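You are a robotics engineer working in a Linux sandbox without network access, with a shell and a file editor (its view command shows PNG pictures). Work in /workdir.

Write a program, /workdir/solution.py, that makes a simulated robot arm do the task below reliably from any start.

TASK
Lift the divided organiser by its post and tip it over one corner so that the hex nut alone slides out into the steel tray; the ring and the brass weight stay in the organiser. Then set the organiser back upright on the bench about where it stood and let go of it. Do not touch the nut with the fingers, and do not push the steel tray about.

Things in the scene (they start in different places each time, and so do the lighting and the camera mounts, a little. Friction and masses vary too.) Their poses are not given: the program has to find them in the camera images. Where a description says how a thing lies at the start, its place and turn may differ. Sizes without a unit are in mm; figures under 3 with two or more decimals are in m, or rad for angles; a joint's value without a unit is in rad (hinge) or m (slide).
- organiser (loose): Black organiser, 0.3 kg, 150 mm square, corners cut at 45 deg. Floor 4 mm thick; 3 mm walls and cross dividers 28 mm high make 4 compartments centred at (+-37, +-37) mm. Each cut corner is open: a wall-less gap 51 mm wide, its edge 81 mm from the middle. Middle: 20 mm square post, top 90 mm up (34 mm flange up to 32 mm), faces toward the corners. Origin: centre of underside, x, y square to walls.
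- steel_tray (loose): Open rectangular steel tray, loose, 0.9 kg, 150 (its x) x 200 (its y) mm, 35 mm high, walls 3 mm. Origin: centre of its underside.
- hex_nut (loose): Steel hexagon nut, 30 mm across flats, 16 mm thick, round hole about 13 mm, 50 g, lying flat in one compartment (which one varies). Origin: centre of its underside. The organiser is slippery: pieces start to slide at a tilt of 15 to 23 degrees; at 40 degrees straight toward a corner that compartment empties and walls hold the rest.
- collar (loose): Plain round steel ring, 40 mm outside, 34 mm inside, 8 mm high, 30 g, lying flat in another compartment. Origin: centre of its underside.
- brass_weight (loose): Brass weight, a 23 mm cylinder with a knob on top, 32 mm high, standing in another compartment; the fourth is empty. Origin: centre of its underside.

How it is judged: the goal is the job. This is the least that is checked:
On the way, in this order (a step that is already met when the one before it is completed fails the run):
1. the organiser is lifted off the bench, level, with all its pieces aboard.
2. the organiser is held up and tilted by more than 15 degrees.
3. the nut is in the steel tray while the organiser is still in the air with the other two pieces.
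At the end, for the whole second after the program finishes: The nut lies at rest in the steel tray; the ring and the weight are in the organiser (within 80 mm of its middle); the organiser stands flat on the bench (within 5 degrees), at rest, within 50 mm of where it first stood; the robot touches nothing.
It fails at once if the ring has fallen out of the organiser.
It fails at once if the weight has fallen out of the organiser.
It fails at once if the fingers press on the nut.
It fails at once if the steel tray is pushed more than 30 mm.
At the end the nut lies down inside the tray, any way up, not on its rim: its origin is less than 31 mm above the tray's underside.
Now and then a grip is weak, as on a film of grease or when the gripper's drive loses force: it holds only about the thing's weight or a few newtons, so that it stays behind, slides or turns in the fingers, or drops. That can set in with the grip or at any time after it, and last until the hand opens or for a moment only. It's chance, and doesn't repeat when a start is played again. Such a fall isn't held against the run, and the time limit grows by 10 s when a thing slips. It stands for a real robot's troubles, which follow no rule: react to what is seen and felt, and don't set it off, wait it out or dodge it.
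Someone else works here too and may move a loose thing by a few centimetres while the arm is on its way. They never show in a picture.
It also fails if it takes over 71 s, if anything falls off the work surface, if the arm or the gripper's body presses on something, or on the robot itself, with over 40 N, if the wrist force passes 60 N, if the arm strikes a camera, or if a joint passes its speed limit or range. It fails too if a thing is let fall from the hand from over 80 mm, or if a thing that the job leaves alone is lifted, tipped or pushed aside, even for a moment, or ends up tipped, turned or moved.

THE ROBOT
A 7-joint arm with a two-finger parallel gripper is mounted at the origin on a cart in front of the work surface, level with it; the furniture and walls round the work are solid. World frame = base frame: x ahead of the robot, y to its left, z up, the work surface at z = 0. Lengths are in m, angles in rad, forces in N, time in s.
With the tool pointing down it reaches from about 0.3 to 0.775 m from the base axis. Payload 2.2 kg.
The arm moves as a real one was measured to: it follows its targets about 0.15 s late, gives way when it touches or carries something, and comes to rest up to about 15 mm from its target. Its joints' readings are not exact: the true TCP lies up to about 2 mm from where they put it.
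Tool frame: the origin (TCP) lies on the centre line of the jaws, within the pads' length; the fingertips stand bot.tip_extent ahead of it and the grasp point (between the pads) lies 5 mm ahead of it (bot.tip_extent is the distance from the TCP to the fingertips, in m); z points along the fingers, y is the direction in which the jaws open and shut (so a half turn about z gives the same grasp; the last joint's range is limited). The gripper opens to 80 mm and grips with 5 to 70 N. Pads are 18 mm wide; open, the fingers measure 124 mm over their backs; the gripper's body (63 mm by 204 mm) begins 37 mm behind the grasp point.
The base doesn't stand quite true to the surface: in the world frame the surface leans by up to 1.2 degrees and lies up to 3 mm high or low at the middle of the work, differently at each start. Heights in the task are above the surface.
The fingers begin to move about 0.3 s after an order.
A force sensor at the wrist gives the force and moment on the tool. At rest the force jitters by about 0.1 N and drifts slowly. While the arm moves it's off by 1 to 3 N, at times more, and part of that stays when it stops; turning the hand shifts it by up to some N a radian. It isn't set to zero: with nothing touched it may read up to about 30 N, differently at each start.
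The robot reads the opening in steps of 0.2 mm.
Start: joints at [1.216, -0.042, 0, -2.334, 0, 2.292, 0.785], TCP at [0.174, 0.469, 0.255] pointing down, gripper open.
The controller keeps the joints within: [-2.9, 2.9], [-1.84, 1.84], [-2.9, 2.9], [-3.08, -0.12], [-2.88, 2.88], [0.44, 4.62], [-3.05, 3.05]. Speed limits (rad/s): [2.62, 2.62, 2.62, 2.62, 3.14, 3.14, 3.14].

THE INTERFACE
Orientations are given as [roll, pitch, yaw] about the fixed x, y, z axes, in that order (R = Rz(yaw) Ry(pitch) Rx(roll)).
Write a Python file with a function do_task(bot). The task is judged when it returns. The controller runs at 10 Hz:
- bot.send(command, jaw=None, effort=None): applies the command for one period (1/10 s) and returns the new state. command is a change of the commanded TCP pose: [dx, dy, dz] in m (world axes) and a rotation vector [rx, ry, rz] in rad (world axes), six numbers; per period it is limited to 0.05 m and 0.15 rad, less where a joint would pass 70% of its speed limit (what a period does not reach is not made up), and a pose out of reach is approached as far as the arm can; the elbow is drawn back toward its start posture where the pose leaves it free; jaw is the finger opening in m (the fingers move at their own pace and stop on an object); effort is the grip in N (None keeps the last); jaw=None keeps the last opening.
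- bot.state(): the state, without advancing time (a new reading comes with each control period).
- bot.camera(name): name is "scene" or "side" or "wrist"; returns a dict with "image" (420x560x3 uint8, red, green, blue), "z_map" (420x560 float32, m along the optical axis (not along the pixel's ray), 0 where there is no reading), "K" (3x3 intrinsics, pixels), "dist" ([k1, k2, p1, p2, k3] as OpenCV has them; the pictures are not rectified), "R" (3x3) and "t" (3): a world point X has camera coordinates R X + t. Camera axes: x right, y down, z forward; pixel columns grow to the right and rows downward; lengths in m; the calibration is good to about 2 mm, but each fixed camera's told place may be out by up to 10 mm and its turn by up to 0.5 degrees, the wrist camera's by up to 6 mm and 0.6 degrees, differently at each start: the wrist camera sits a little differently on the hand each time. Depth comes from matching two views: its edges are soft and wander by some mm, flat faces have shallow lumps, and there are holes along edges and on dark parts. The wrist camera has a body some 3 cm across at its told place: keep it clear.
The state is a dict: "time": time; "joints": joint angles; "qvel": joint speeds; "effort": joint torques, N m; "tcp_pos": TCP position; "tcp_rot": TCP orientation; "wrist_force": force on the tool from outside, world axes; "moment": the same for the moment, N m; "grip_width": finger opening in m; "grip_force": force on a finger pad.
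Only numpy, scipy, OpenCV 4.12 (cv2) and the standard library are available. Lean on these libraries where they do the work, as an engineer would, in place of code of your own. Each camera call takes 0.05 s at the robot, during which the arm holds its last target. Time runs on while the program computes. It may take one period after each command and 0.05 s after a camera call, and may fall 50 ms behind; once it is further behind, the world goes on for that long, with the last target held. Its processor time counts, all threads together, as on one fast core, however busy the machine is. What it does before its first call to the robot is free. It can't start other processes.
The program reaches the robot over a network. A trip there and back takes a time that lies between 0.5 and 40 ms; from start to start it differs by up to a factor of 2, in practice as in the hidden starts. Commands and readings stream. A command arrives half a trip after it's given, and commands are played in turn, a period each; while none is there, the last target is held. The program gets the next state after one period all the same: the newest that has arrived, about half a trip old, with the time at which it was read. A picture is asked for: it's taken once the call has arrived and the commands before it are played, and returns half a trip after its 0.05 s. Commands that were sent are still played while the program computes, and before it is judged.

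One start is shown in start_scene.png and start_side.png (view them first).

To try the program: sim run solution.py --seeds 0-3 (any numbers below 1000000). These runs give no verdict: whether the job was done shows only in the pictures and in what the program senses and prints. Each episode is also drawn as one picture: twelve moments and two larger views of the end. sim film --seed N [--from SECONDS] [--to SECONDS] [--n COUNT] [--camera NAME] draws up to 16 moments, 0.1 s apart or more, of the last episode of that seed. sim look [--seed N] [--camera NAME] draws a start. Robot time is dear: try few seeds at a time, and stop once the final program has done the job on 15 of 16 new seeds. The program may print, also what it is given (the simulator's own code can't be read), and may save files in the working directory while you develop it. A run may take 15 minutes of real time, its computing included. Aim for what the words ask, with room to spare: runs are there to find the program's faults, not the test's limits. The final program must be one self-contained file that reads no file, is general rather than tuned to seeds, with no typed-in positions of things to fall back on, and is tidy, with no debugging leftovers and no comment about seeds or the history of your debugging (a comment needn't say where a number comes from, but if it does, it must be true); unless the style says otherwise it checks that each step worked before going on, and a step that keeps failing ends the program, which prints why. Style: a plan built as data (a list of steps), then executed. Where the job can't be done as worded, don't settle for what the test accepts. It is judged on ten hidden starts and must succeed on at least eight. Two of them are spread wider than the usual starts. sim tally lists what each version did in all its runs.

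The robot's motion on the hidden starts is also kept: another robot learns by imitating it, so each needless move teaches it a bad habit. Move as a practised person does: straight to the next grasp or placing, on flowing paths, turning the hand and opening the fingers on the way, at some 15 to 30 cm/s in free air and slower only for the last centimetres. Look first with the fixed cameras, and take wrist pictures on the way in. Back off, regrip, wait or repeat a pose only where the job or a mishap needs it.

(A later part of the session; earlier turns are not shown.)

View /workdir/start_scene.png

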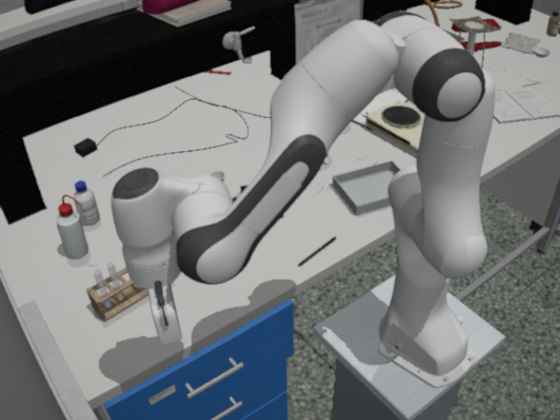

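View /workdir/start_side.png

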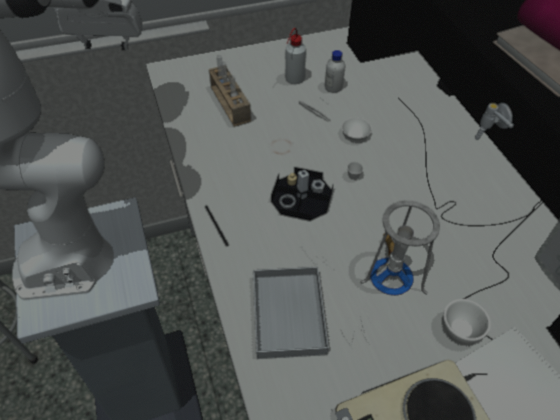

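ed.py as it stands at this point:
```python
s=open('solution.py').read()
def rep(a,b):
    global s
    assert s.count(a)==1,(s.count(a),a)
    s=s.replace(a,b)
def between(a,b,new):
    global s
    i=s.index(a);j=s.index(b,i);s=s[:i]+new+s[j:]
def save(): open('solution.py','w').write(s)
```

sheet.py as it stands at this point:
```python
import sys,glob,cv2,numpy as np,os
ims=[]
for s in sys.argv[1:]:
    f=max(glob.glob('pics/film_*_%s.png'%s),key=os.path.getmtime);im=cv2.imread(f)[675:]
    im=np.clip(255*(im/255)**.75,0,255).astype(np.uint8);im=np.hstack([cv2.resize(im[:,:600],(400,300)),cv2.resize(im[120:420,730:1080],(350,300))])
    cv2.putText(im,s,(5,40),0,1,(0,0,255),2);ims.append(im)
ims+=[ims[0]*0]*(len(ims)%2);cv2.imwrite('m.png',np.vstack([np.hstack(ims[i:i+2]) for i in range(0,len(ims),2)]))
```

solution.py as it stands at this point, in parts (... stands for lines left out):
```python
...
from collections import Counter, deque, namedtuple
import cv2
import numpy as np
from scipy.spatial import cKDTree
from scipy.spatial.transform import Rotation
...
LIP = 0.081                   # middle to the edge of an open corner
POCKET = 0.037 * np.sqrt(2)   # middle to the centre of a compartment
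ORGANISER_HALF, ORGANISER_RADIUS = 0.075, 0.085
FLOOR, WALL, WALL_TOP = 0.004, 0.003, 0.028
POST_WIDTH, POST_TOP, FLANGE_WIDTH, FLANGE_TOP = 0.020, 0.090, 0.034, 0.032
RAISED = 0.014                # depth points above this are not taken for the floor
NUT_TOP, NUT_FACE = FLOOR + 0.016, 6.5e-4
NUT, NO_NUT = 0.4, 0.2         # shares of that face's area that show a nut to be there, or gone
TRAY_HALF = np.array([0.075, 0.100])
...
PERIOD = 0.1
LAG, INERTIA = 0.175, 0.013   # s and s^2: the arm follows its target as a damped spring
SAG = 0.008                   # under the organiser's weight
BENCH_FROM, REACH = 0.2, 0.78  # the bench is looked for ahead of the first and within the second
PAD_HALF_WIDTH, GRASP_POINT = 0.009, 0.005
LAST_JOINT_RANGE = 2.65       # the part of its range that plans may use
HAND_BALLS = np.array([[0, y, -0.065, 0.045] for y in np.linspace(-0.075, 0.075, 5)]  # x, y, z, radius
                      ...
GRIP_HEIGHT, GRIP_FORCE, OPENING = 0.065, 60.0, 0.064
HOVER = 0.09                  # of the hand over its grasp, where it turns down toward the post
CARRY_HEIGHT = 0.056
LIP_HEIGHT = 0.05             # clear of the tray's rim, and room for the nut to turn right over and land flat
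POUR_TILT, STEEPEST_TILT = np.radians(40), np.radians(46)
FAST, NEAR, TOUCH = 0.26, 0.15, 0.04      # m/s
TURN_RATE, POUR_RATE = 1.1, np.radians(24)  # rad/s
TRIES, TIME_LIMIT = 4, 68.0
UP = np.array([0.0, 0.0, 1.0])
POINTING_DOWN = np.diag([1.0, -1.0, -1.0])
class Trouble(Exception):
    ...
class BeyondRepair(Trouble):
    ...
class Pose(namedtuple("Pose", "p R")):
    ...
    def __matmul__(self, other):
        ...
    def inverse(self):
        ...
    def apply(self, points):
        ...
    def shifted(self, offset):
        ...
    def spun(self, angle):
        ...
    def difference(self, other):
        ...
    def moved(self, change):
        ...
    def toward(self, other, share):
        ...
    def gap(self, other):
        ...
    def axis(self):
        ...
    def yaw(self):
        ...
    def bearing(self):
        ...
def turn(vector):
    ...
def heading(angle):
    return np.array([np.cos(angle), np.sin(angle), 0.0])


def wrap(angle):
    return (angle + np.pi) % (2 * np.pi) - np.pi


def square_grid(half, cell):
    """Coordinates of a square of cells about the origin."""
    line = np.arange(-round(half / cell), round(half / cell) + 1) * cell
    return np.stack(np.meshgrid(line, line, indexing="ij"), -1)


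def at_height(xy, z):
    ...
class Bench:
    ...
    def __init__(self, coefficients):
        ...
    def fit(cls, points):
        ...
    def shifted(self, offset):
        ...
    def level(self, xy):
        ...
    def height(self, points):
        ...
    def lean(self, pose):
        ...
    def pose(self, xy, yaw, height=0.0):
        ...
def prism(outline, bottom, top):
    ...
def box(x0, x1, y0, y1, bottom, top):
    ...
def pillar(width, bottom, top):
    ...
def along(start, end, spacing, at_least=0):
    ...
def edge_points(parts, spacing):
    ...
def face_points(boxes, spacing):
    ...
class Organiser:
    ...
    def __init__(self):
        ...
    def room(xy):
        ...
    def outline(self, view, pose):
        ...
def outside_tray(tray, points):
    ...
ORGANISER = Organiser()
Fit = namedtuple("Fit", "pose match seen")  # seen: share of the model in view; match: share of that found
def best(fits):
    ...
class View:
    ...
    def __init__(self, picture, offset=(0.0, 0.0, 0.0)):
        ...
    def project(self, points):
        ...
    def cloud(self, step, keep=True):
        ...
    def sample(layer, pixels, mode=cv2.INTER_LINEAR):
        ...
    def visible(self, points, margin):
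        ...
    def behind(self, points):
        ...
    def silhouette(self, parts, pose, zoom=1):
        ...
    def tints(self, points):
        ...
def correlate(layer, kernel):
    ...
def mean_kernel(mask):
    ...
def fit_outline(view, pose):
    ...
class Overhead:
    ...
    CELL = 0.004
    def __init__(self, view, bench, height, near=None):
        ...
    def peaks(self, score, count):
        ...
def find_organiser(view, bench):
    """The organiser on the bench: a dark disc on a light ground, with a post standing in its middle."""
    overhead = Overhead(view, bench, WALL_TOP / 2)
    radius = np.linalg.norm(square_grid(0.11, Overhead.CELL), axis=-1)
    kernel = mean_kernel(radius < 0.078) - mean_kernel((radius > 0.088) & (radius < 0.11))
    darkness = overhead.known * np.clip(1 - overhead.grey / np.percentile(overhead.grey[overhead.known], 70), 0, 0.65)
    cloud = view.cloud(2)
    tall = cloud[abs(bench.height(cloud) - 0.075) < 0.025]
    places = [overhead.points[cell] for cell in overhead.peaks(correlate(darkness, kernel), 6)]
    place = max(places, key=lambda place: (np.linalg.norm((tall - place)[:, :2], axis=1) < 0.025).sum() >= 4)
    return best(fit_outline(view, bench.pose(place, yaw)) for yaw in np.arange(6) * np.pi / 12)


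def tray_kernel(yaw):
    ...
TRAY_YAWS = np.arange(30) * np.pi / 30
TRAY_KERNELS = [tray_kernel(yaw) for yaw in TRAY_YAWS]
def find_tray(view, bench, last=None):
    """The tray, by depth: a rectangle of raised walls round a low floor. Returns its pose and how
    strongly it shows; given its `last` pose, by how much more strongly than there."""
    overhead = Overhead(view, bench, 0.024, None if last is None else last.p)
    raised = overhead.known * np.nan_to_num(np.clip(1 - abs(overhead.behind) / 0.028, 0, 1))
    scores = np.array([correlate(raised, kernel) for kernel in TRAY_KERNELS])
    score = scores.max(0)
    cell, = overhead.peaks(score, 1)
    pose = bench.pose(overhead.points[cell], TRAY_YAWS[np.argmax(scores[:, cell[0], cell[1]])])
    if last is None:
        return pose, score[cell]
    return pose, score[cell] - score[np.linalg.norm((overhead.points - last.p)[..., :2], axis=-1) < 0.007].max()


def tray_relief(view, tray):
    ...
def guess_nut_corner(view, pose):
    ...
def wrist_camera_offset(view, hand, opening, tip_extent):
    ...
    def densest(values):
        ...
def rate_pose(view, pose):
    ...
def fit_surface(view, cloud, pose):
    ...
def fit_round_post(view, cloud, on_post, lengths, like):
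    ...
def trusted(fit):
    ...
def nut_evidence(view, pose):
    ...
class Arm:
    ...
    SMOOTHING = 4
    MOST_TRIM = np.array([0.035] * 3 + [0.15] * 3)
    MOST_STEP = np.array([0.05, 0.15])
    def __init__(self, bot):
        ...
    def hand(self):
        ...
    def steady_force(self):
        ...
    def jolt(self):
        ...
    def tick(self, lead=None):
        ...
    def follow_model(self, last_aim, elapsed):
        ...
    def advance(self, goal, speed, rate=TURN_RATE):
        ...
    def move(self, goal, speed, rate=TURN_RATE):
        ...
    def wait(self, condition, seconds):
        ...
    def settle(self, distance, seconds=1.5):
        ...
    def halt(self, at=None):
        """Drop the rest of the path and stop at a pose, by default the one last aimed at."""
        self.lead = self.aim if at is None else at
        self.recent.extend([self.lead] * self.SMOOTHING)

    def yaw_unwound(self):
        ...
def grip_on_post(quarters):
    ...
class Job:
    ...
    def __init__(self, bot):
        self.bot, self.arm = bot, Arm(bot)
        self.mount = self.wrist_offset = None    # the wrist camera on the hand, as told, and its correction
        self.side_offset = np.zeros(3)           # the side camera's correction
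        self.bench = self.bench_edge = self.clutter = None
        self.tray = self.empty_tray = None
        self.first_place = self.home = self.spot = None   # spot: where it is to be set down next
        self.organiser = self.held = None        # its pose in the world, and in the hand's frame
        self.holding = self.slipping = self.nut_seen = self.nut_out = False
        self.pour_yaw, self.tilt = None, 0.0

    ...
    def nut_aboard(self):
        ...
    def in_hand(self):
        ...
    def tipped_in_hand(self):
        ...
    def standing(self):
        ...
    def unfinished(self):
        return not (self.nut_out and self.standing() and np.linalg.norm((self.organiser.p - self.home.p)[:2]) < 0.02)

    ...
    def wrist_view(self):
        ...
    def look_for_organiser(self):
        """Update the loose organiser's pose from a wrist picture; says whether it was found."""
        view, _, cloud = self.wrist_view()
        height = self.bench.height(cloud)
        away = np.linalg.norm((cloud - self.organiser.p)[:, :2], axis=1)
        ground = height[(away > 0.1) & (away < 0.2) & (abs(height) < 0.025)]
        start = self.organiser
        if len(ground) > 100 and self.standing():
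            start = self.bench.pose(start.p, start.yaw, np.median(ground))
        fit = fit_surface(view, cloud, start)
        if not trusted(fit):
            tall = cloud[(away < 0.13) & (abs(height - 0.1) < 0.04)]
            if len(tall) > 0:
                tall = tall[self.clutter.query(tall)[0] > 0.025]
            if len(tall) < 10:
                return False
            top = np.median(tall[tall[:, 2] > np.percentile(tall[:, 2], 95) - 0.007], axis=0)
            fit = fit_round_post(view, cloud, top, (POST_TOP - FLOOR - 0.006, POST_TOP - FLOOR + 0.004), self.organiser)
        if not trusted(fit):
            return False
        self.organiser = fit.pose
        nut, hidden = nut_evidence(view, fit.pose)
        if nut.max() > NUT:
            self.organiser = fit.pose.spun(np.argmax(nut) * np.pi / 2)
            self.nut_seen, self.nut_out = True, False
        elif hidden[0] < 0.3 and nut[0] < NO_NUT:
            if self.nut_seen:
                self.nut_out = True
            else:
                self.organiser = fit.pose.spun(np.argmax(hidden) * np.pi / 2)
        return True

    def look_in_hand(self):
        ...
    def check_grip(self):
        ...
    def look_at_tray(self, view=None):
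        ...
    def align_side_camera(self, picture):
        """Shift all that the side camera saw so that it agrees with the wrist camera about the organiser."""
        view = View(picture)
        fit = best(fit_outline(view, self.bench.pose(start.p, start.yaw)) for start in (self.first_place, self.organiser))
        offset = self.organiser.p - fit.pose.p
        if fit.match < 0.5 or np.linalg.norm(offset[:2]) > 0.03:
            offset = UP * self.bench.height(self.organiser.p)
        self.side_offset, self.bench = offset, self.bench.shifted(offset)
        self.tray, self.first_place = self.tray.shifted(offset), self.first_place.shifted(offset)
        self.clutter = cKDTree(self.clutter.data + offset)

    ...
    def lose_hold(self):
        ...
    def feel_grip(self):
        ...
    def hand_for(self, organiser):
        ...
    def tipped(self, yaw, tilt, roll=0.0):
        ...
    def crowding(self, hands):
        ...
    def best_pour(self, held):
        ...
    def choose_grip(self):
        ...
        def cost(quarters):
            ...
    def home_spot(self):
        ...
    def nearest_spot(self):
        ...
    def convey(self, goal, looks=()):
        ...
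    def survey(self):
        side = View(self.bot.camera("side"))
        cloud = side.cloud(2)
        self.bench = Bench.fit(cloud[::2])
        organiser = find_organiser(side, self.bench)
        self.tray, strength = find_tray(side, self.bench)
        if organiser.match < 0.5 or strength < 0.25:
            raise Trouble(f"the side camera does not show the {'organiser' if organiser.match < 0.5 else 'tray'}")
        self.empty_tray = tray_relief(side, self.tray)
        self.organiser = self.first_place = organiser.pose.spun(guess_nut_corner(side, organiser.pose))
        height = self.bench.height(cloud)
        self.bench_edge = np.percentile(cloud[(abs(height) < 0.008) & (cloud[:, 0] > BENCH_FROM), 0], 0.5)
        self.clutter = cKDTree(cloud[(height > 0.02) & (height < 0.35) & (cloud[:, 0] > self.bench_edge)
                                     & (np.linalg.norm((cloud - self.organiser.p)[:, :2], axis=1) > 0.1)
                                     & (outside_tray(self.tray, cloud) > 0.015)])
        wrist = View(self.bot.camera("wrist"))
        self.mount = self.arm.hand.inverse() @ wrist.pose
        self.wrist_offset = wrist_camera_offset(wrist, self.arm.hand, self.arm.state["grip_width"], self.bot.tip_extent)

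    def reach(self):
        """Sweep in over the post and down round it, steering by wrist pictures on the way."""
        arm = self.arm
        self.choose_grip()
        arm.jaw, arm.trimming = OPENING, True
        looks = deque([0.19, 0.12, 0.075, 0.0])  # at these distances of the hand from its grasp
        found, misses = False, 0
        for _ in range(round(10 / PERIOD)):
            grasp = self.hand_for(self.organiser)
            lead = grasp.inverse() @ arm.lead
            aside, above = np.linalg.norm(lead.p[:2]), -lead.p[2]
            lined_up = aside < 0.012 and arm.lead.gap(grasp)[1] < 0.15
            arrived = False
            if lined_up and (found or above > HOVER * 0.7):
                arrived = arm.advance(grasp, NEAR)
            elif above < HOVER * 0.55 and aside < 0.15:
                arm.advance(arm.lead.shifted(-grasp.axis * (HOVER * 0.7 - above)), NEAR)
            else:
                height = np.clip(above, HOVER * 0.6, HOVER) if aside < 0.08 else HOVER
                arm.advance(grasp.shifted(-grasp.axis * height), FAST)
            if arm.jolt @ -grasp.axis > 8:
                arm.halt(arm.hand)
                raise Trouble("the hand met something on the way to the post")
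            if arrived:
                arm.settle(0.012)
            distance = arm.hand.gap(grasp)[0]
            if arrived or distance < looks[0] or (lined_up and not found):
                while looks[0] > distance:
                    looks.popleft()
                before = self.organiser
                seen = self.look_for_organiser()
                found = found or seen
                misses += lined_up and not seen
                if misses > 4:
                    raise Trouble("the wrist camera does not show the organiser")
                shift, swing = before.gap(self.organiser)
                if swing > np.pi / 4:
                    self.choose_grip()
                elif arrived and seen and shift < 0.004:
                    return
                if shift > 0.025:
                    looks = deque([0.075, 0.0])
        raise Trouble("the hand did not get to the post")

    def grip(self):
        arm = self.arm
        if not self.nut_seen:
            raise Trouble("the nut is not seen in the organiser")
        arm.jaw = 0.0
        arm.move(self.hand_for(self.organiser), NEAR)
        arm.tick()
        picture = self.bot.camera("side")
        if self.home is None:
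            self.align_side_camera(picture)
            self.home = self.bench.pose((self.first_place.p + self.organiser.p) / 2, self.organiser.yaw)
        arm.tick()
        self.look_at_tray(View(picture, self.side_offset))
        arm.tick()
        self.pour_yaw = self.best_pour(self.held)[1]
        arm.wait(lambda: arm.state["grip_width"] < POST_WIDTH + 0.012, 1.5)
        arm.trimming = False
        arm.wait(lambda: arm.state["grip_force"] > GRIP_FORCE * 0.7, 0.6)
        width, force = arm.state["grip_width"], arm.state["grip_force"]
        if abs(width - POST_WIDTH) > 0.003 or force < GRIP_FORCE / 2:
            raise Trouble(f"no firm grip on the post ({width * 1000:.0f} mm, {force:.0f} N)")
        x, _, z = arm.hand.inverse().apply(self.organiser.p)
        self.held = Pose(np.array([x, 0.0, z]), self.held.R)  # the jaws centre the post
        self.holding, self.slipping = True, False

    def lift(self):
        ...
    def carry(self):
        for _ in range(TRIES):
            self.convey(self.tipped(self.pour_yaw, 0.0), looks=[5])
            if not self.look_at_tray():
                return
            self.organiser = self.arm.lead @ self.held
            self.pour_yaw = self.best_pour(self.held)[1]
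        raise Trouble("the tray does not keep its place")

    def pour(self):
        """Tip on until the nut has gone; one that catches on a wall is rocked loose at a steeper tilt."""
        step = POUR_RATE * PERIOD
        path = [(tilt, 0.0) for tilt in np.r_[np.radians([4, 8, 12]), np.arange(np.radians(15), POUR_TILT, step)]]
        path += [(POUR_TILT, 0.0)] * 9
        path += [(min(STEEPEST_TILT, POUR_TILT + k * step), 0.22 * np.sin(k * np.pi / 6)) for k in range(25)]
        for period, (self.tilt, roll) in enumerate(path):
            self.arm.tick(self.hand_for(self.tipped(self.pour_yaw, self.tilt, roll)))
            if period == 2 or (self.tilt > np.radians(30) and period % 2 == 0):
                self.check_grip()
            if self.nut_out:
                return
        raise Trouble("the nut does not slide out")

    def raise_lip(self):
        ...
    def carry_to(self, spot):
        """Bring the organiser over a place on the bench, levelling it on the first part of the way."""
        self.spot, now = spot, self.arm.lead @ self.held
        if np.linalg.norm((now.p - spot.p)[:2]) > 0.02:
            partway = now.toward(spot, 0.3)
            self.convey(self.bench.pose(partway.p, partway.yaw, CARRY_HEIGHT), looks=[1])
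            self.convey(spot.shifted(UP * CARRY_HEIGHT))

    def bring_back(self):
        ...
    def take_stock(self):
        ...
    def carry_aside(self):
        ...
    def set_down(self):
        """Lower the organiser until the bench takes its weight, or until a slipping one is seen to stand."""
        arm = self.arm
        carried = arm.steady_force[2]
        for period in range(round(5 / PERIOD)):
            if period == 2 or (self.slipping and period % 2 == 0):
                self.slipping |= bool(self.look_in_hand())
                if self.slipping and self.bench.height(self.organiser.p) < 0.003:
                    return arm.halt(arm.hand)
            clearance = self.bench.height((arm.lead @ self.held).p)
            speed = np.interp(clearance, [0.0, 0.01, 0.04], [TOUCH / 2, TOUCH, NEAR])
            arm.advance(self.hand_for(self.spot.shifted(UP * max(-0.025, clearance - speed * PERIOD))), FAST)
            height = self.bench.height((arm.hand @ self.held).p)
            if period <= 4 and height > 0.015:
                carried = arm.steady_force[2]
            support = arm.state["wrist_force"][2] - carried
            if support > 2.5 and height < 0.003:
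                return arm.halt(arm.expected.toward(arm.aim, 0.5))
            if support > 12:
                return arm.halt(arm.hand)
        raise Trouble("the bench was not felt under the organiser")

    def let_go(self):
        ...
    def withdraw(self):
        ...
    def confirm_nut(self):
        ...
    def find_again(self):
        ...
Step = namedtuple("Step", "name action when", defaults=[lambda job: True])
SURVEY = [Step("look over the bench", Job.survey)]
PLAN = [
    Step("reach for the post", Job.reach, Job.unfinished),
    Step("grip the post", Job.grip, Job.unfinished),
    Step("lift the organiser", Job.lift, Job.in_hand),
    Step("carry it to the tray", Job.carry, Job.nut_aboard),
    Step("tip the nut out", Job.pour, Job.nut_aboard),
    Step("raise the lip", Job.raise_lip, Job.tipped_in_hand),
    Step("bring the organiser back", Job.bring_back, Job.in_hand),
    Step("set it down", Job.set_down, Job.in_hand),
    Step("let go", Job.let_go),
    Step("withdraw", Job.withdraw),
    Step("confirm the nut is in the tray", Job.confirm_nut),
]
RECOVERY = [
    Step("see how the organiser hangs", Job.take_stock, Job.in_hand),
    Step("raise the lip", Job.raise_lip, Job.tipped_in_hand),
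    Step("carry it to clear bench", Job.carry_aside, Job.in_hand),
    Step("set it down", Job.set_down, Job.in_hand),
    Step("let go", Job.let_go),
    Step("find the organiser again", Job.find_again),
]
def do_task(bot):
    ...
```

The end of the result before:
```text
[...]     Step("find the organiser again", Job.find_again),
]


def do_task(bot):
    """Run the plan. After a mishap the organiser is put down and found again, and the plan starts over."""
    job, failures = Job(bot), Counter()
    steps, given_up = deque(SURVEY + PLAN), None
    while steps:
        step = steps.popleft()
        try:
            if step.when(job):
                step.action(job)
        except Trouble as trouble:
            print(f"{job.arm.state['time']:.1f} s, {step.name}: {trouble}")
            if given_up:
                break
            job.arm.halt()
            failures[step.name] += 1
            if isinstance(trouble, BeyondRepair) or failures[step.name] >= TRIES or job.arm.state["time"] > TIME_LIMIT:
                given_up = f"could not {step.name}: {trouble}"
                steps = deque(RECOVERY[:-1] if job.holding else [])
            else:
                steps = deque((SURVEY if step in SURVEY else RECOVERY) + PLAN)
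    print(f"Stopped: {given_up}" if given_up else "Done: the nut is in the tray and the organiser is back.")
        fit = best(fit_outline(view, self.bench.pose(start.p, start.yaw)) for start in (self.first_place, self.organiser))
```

```bash
cd /workdir; python3 - <<'E'
from ed import *
rep('self.lead = self.aim if at is None else at\n','self.lead = self.aim = self.aim if at is None else at\n')
rep('''        return not (self.nut_out and self.standing() and np.linalg.norm((self.organiser.p - self.home.p)[:2]) < 0.02)''',
'''        return not (self.nut_out and self.standing() and apart(self.organiser.p, self.home_spot().p) < 0.02)''')
rep('def square_grid','''def apart(points, point):
    """Distances as seen from above."""
    return np.linalg.norm((points - point)[..., :2], axis=-1)


def square_grid''')
rep('np.linalg.norm((tall - place)[:, :2], axis=1)','apart(tall, place)')
rep('np.linalg.norm((overhead.points - last.p)[..., :2], axis=-1)','apart(overhead.points, last.p)')
rep('away = np.linalg.norm((cloud - self.organiser.p)[:, :2], axis=1)','away = apart(cloud, self.organiser.p)')
rep('''(np.linalg.norm((cloud - self.organiser.p)[:, :2], axis=1) > 0.1)
                                     & (outside''','(apart(cloud, self.organiser.p) > 0.1) & (outside')
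rep('np.linalg.norm((now.p - spot.p)[:2])','apart(now.p, spot.p)')
rep('''            if self.nut_seen:
                self.nut_out = True
            else:
                self.organiser = fit.pose.spun(np.argmax(hidden) * np.pi / 2)
''','''            if self.home is None:  # not yet gripped, so the nut must be where the camera can't see
                self.organiser, self.nut_seen = fit.pose.spun(np.argmax(hidden) * np.pi / 2), False
            else:
                self.nut_out = True
''')
rep('''        fit = best(fit_outline(view, self.bench.pose(start.p, start.yaw)) for start in (self.first_place, self.organiser))
''','''        starts = (self.first_place, self.organiser)
        fit = best(fit_outline(view, self.bench.pose(start.p, start.yaw)) for start in starts)
''')
rep('''            self.home = self.bench.pose((self.first''','''            # Had someone moved it meanwhile, halfway is about where it stood both before and after.
            self.home = self.bench.pose((self.first''')
rep('''        for period, (self.tilt, roll) in enumerate(path):
            self.arm.tick(self.hand_for(self.tipped(self.pour_yaw, self.tilt, roll)))
            if period == 2 or (self.tilt >''','''        for period, (tilt, roll) in enumerate(path):
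            self.tilt = tilt
            self.arm.tick(self.hand_for(self.tipped(self.pour_yaw, tilt, roll)))
            if period == 2 or (tilt >''')
rep('''                    return arm.halt(arm.hand)
''','''                    arm.halt(arm.hand)
                    return
''')
rep('''            if support > 2.5 and height < 0.003:
                return arm.halt(arm.expected.toward(arm.aim, 0.5))
            if support > 12:
                return arm.halt(arm.hand)
''','''            pressed_hard = support > 12
            if pressed_hard or (support > 2.5 and height < 0.003):
                arm.halt(arm.hand if pressed_hard else arm.expected.toward(arm.aim, 0.5))
                return
''')
rep('''        self.first_place = self.home = self.spot = None   # spot: where it is to be set down next
        self.organiser = self.held = None        # its pose in the world, and in the hand's frame
''','''        self.organiser = self.held = None        # its pose in the world, and in the hand's frame
        self.first_place = self.home = None      # where it was first seen, and where it is to end up
        self.spot = None                         # where it is to be set down next
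''')
rep('''        self.pour_yaw = self.best_pour(self.held)[1]
        arm.wait(''','''        self.pour_yaw = self.best_pour(self.held)[1]
        arm.wait(''')
rep('''    def grip(self):
''','''    def grip(self):
        """Shut the fingers on the post, using the time they take to look at the tray and plan the pour."""
''')
save()
E
awk 'length>120' solution.py; python3 -m pyflakes solution.py 2>&1 | head; sed -n 1,50p solution.py; sim run solution.py --seeds 200-215 | grep -v -e drawn -e printed; python3 sheet.py 200 201 202 203 204 205 206 207; cp m.png w.png; python3 sheet.py 208 209 210 211 212 213 214 215
```

View /workdir/w.png

View /workdir/m.png

```text
                                     & (apart(cloud, self.organiser.p) > 0.1) & (outside_tray(self.tray, cloud) > 0.015)])
"""Tip the hex nut out of the divided organiser into the steel tray, then put the organiser back.

The side camera finds the bench, the organiser, the tray and the clutter. The wrist camera refines
the organiser on the way in and watches it in the hand. PLAN and RECOVERY, at the end of the file,
list the steps. Lengths are in m, angles in rad, forces in N.
"""
from collections import Counter, deque, namedtuple

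import cv2
import numpy as np
from scipy.spatial import cKDTree
from scipy.spatial.transform import Rotation

cv2.setNumThreads(1)

# The things. The organiser's frame here has its axes through the open corners, x toward the nut.
LIP = 0.081                   # middle to the edge of an open corner
POCKET = 0.037 * np.sqrt(2)   # middle to the centre of a compartment
ORGANISER_HALF, ORGANISER_RADIUS = 0.075, 0.085
FLOOR, WALL, WALL_TOP = 0.004, 0.003, 0.028
POST_WIDTH, POST_TOP, FLANGE_WIDTH, FLANGE_TOP = 0.020, 0.090, 0.034, 0.032
RAISED = 0.014                # depth points above this are not taken for the floor
NUT_TOP, NUT_FACE = FLOOR + 0.016, 6.5e-4
NUT, NO_NUT = 0.4, 0.2         # shares of that face's area that show a nut to be there, or gone
TRAY_HALF = np.array([0.075, 0.100])

# The robot.
PERIOD = 0.1
LAG, INERTIA = 0.175, 0.013   # s and s^2: the arm follows its target as a damped spring
SAG = 0.008                   # under the organiser's weight
BENCH_FROM, REACH = 0.2, 0.78  # the bench is looked for ahead of the first and within the second
PAD_HALF_WIDTH, GRASP_POINT = 0.009, 0.005
LAST_JOINT_RANGE = 2.65       # the part of its range that plans may use
HAND_BALLS = np.array([[0, y, -0.065, 0.045] for y in np.linspace(-0.075, 0.075, 5)]  # x, y, z, radius
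                      + [[0.081, 0.023, -0.079, 0.03], [0, 0, -0.14, 0.055], [0, 0, -0.21, 0.07]])

# The way of working.
GRIP_HEIGHT, GRIP_FORCE, OPENING = 0.065, 60.0, 0.064
HOVER = 0.09                  # of the hand over its grasp, where it turns down toward the post
CARRY_HEIGHT = 0.056
LIP_HEIGHT = 0.05             # clear of the tray's rim, and room for the nut to turn right over and land flat
POUR_TILT, STEEPEST_TILT = np.radians(40), np.radians(46)
FAST, NEAR, TOUCH = 0.26, 0.15, 0.04      # m/s
TURN_RATE, POUR_RATE = 1.1, np.radians(24)  # rad/s
TRIES, TIME_LIMIT = 4, 68.0

UP = np.array([0.0, 0.0, 1.0])
POINTING_DOWN = np.diag([1.0, -1.0, -1.0])


seed 200: ran (12.81 s, 0.12 s of it while the program computed)
  peaks (forces smoothed over 0.04 s; joint_speed as a share of its limit): {'wrist_N': 5.4, 'joint_speed': 0.39}
    Done: the nut is in the tray and the organiser is back.
seed 201: ran (16.17 s, 0.13 s of it while the program computed)
  peaks (forces smoothed over 0.04 s; joint_speed as a share of its limit): {'wrist_N': 6.56, 'joint_speed': 0.34}
    Done: the nut is in the tray and the organiser is back.
seed 202: ran (14.07 s, 0.14 s of it while the program computed)
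  peaks (forces smoothed over 0.04 s; joint_speed as a share of its limit): {'wrist_N': 5.78, 'joint_speed': 0.45}
    Done: the nut is in the tray and the organiser is back.
seed 203: ran (13.64 s, 0.14 s of it while the program computed)
  peaks (forces smoothed over 0.04 s; joint_speed as a share of its limit): {'wrist_N': 5.23, 'joint_speed': 0.58}
    Done: the nut is in the tray and the organiser is back.
seed 204: ran (14.44 s, 0.11 s of it while the program computed)
  peaks (forces smoothed over 0.04 s; joint_speed as a share of its limit): {'wrist_N': 5.58, 'joint_speed': 0.43}
    Done: the nut is in the tray and the organiser is back.
seed 205: ran (12.32 s, 0.12 s of it while the program computed)
  peaks (forces smoothed over 0.04 s; joint_speed as a share of its limit): {'wrist_N': 5.47, 'joint_speed': 0.36}
    Done: the nut is in the tray and the organiser is back.
seed 206: ran (14.25 s, 0.14 s of it while the program computed)
  peaks (forces smoothed over 0.04 s; joint_speed as a share of its limit): {'wrist_N': 5.23, 'joint_speed': 0.35}
    Done: the nut is in the tray and the organiser is back.
seed 207: ran (15.16 s, 0.12 s of it while the program computed)
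  peaks (forces smoothed over 0.04 s; joint_speed as a share of its limit): {'wrist_N': 5.33, 'joint_speed': 0.41}
    Done: the nut is in the tray and the organiser is back.
seed 208: ran (14.86 s, 0.12 s of it while the program computed)
  peaks (forces smoothed over 0.04 s; joint_speed as a share of its limit): {'wrist_N': 6.07, 'joint_speed': 0.41}
    Done: the nut is in the tray and the organiser is back.
seed 209: ran (15.17 s, 0.12 s of it while the program computed)
  peaks (forces smoothed over 0.04 s; joint_speed as a share of its limit): {'wrist_N': 7.0, 'joint_speed': 0.45}
    Done: the nut is in the tray and the organiser is back.
seed 210: ran (13.09 s, 0.12 s of it while the program computed)
  peaks (forces smoothed over 0.04 s; joint_speed as a share of its limit): {'wrist_N': 5.15, 'joint_speed': 0.49}
    Done: the nut is in the tray and the organiser is back.
seed 211: ran (12.37 s, 0.13 s of it while the program computed)
  peaks (forces smoothed over 0.04 s; joint_speed as a share of its limit): {'wrist_N': 5.37, 'joint_speed': 0.3}
    Done: the nut is in the tray and the organiser is back.
seed 212: ran (13.55 s, 0.12 s of it while the program computed)
  peaks (forces smoothed over 0.04 s; joint_speed as a share of its limit): {'wrist_N': 6.78, 'joint_speed': 0.39}
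    Done: the nut is in the tray and the organiser is back.
seed 213: ran (11.93 s, 0.12 s of it while the program computed)
  peaks (forces smoothed over 0.04 s; joint_speed as a share of its limit): {'wrist_N': 5.57, 'joint_speed': 0.61}
    Done: the nut is in the tray and the organiser is back.
seed 214: ran (13.22 s, 0.14 s of it while the program computed)
  peaks (forces smoothed over 0.04 s; joint_speed as a share of its limit): {'wrist_N': 5.91, 'joint_speed': 0.36}
    Done: the nut is in the tray and the organiser is back.
seed 215: ran (12.47 s, 0.14 s of it while the program computed)
  peaks (forces smoothed over 0.04 s; joint_speed as a share of its limit): {'wrist_N': 4.64, 'joint_speed': 0.37}
    Done: the nut is in the tray and the organiser is back.
16 run
```

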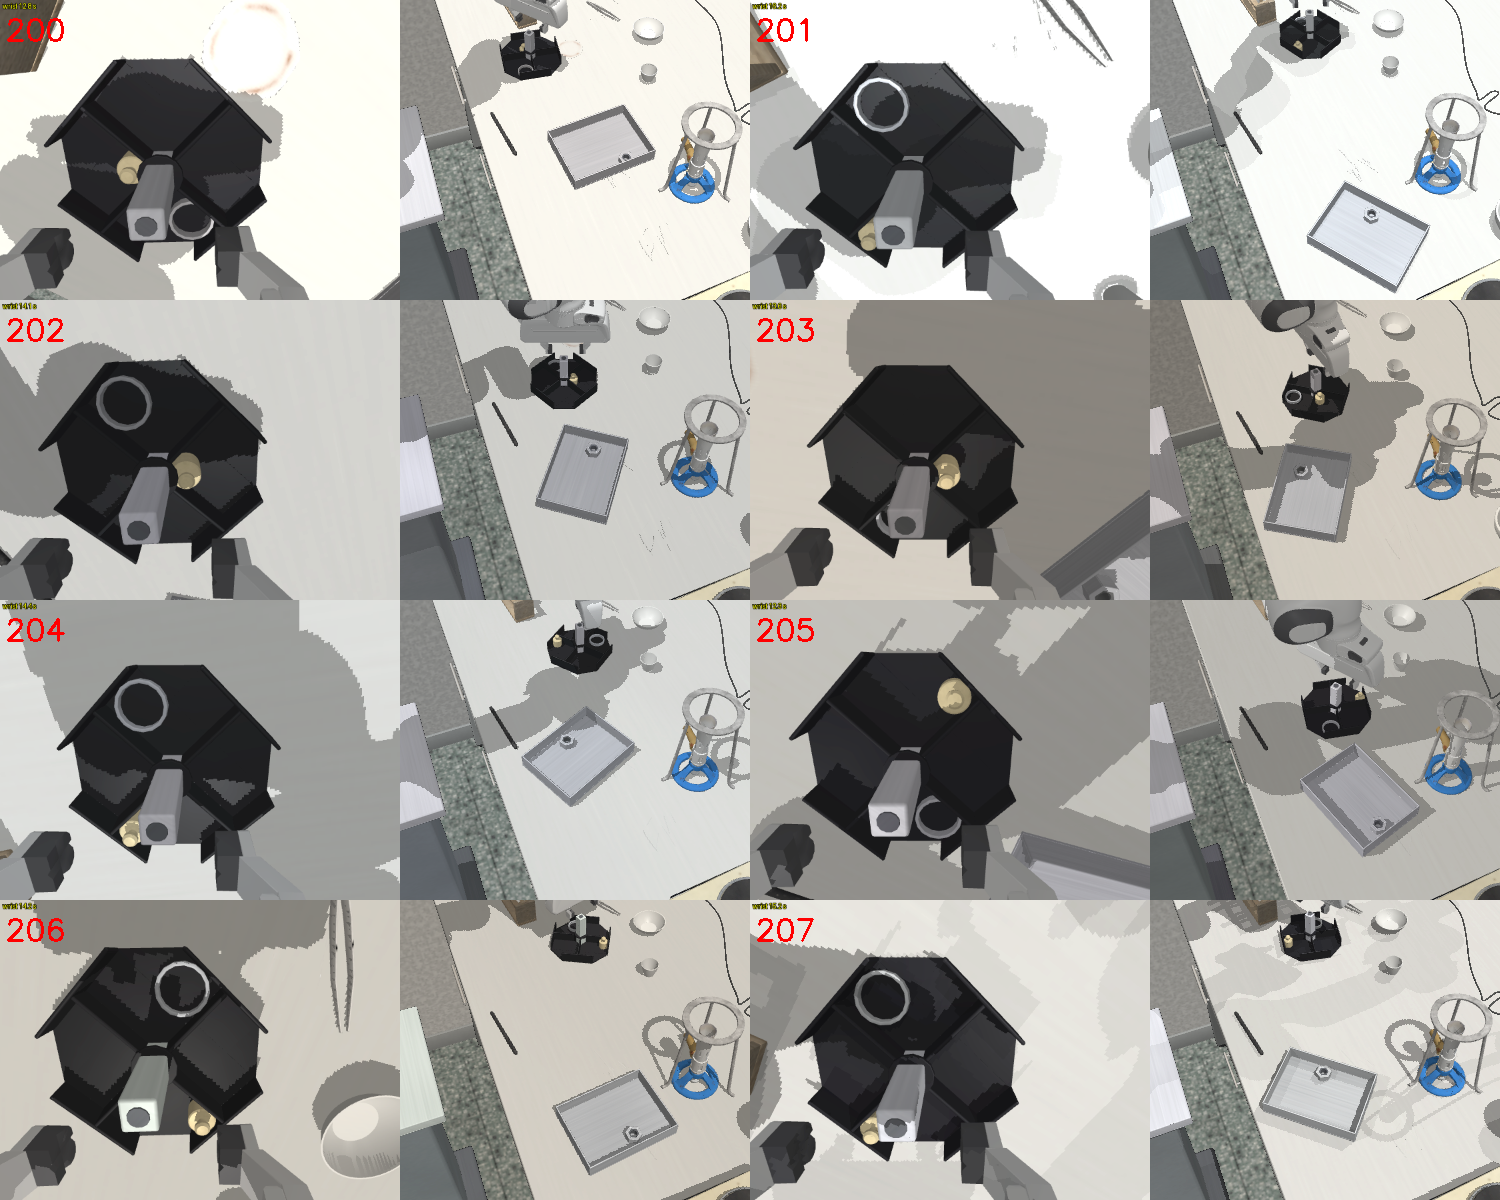

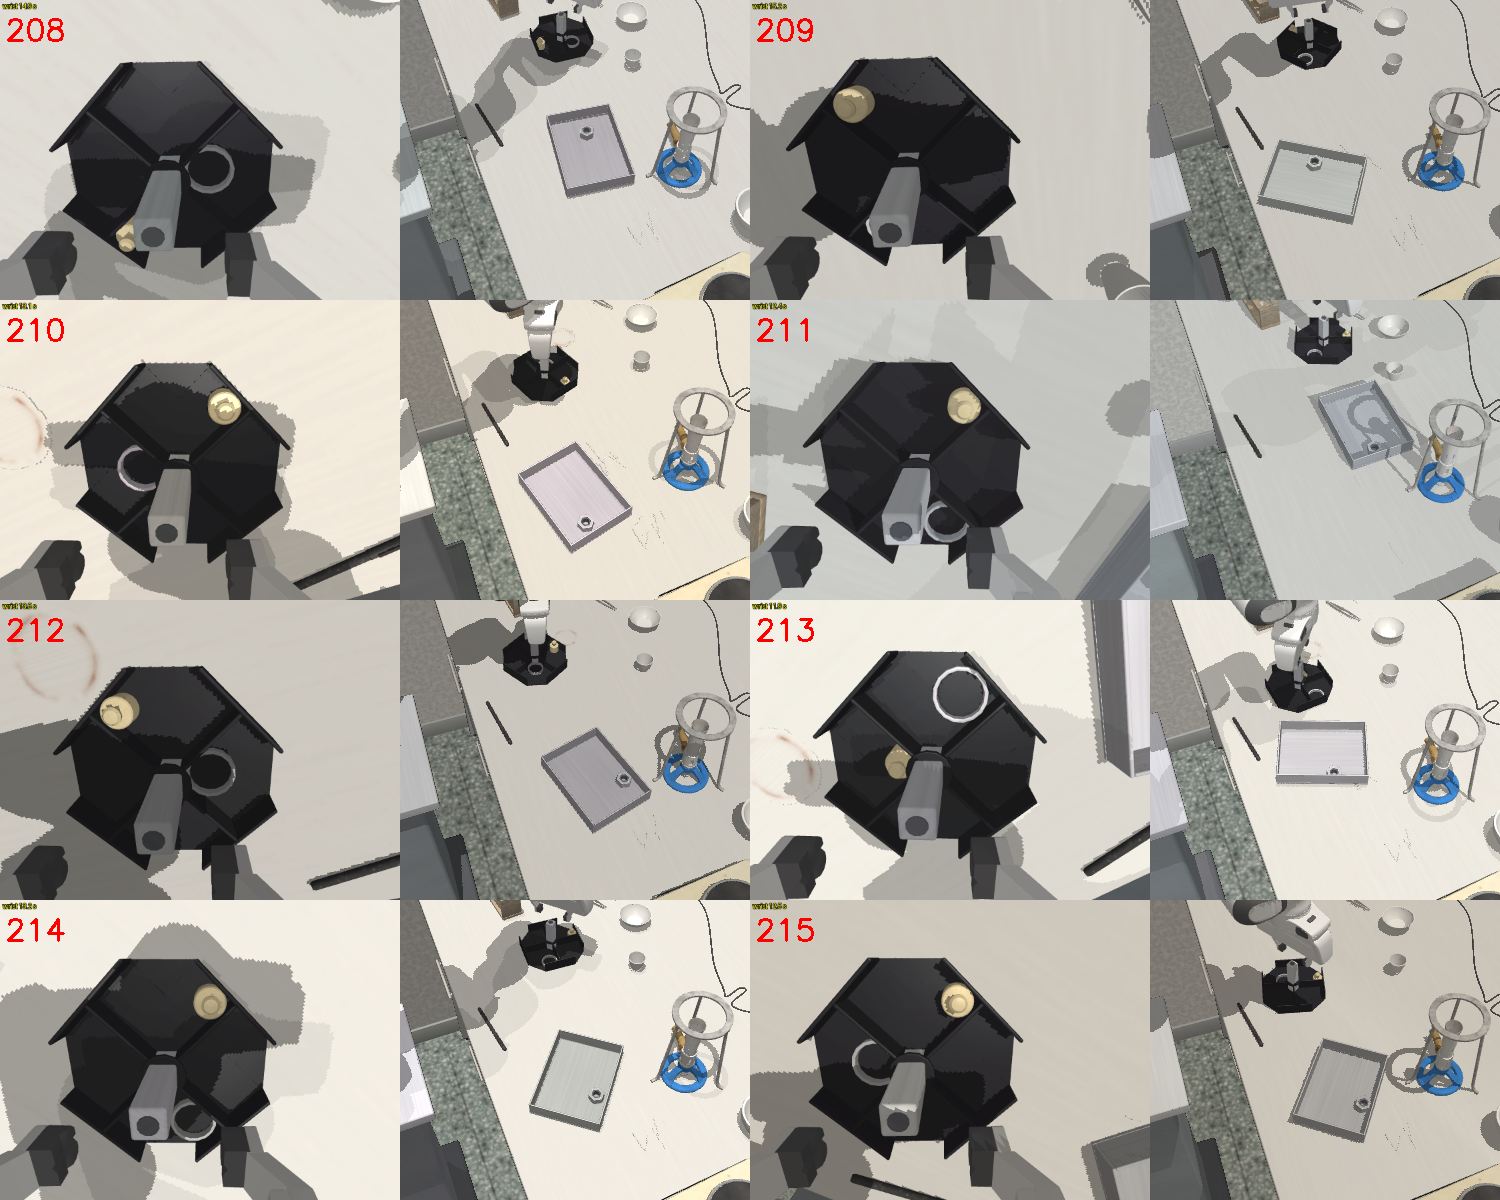

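```bash
cd /workdir; cp solution.py /tmp/tested.py; python3 - <<'E'
from ed import *
rep(' > 0.1) & (outside_tray(self.tray, cloud)',' > 0.1)\n                                     & (outside_tray(self.tray, cloud)')
rep('NUT, NO_NUT = 0.4, 0.2         #','NUT, NO_NUT = 0.4, 0.2        #')
save()
import ast;print('same code:',ast.dump(ast.parse(open('/tmp/tested.py').read()))==ast.dump(ast.parse(open('solution.py').read())))
E
sim film --seed 211 --from 2 --to 11 --n 16 --camera side; sim tally; mkdir -p /tmp/dev; for f in *.py m.png w.png d __pycache__; do [ $f = solution.py ] || mv $f /tmp/dev/; done; ls; cp $(ls -t pics/part_* | head -1) /tmp/last.png
```

View /tmp/last.png

```text
same code: True
picture: /workdir/pics/part_4_211.png
version 1, probe0.py: 6 runs, on seeds 0-5; peak wrist force 0 N, highest fall 0 mm, largest shift of a thing to be left alone 0 mm
version 2, probe1.py: 1 runs, on seeds 3; peak wrist force 16 N, highest fall 8 mm, largest shift of a thing to be left alone 6 mm
version 3, dev.py: 3 runs, on seeds 0-2; peak wrist force 9 N, highest fall 5 mm, largest shift of a thing to be left alone 5 mm
version 4, dev.py: 8 runs, on seeds 4-11; peak wrist force 18 N, highest fall 12 mm, largest shift of a thing to be left alone 5 mm
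version 5, probe2.py: 24 runs, on seeds 100-123; peak wrist force 0 N, highest fall 0 mm, largest shift of a thing to be left alone 0 mm
version 6, dev.py: 10 runs, on seeds 8-17; peak wrist force 6 N, highest fall 27 mm, largest shift of a thing to be left alone 3 mm
version 7, devf.py: 10 runs, on seeds 8-17; peak wrist force 27 N, highest fall 52 mm, largest shift of a thing to be left alone 235 mm
version 8, devf.py: 8 runs, on seeds 8-15; peak wrist force 24 N, highest fall 40 mm, largest shift of a thing to be left alone 3 mm
version 9, solution.py: 16 runs, on seeds 200-215; peak wrist force 7 N, highest fall 27 mm, largest shift of a thing to be left alone 4 mm
The program as it stands hasn't run.
pics
solution.py
start_scene.png
start_side.png
mv: cannot stat '__pycache__': No such file or directory
```

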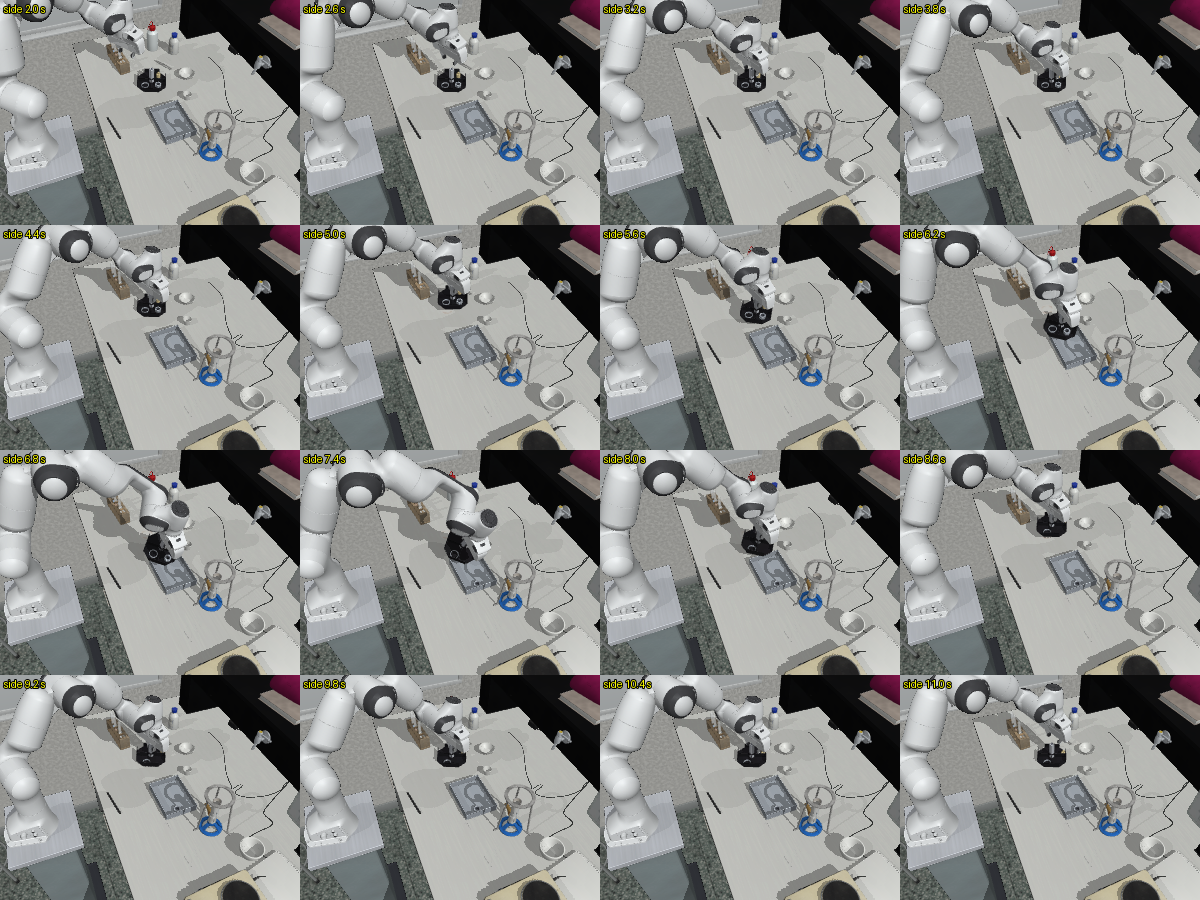

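```bash
cd /workdir && diff /tmp/tested.py solution.py; cp /tmp/tested.py solution.py && python3 -c "import ast;ast.parse(open('solution.py').read())" ; ls; sim tally | tail -30
```

```text
24c24
< NUT, NO_NUT = 0.4, 0.2         # shares of that face's area that show a nut to be there, or gone
---
> NUT, NO_NUT = 0.4, 0.2        # shares of that face's area that show a nut to be there, or gone
890c890,891
<                                      & (apart(cloud, self.organiser.p) > 0.1) & (outside_tray(self.tray, cloud) > 0.015)])
---
>                                      & (apart(cloud, self.organiser.p) > 0.1)
>                                      & (outside_tray(self.tray, cloud) > 0.015)])
pics
solution.py
start_scene.png
start_side.png
version 1, probe0.py: 6 runs, on seeds 0-5; peak wrist force 0 N, highest fall 0 mm, largest shift of a thing to be left alone 0 mm
version 2, probe1.py: 1 runs, on seeds 3; peak wrist force 16 N, highest fall 8 mm, largest shift of a thing to be left alone 6 mm
version 3, dev.py: 3 runs, on seeds 0-2; peak wrist force 9 N, highest fall 5 mm, largest shift of a thing to be left alone 5 mm
version 4, dev.py: 8 runs, on seeds 4-11; peak wrist force 18 N, highest fall 12 mm, largest shift of a thing to be left alone 5 mm
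version 5, probe2.py: 24 runs, on seeds 100-123; peak wrist force 0 N, highest fall 0 mm, largest shift of a thing to be left alone 0 mm
version 6, dev.py: 10 runs, on seeds 8-17; peak wrist force 6 N, highest fall 27 mm, largest shift of a thing to be left alone 3 mm
version 7, devf.py: 10 runs, on seeds 8-17; peak wrist force 27 N, highest fall 52 mm, largest shift of a thing to be left alone 235 mm
version 8, devf.py: 8 runs, on seeds 8-15; peak wrist force 24 N, highest fall 40 mm, largest shift of a thing to be left alone 3 mm
version 9, solution.py as it stands: 16 runs, on seeds 200-215; peak wrist force 7 N, highest fall 27 mm, largest shift of a thing to be left alone 4 mm
```

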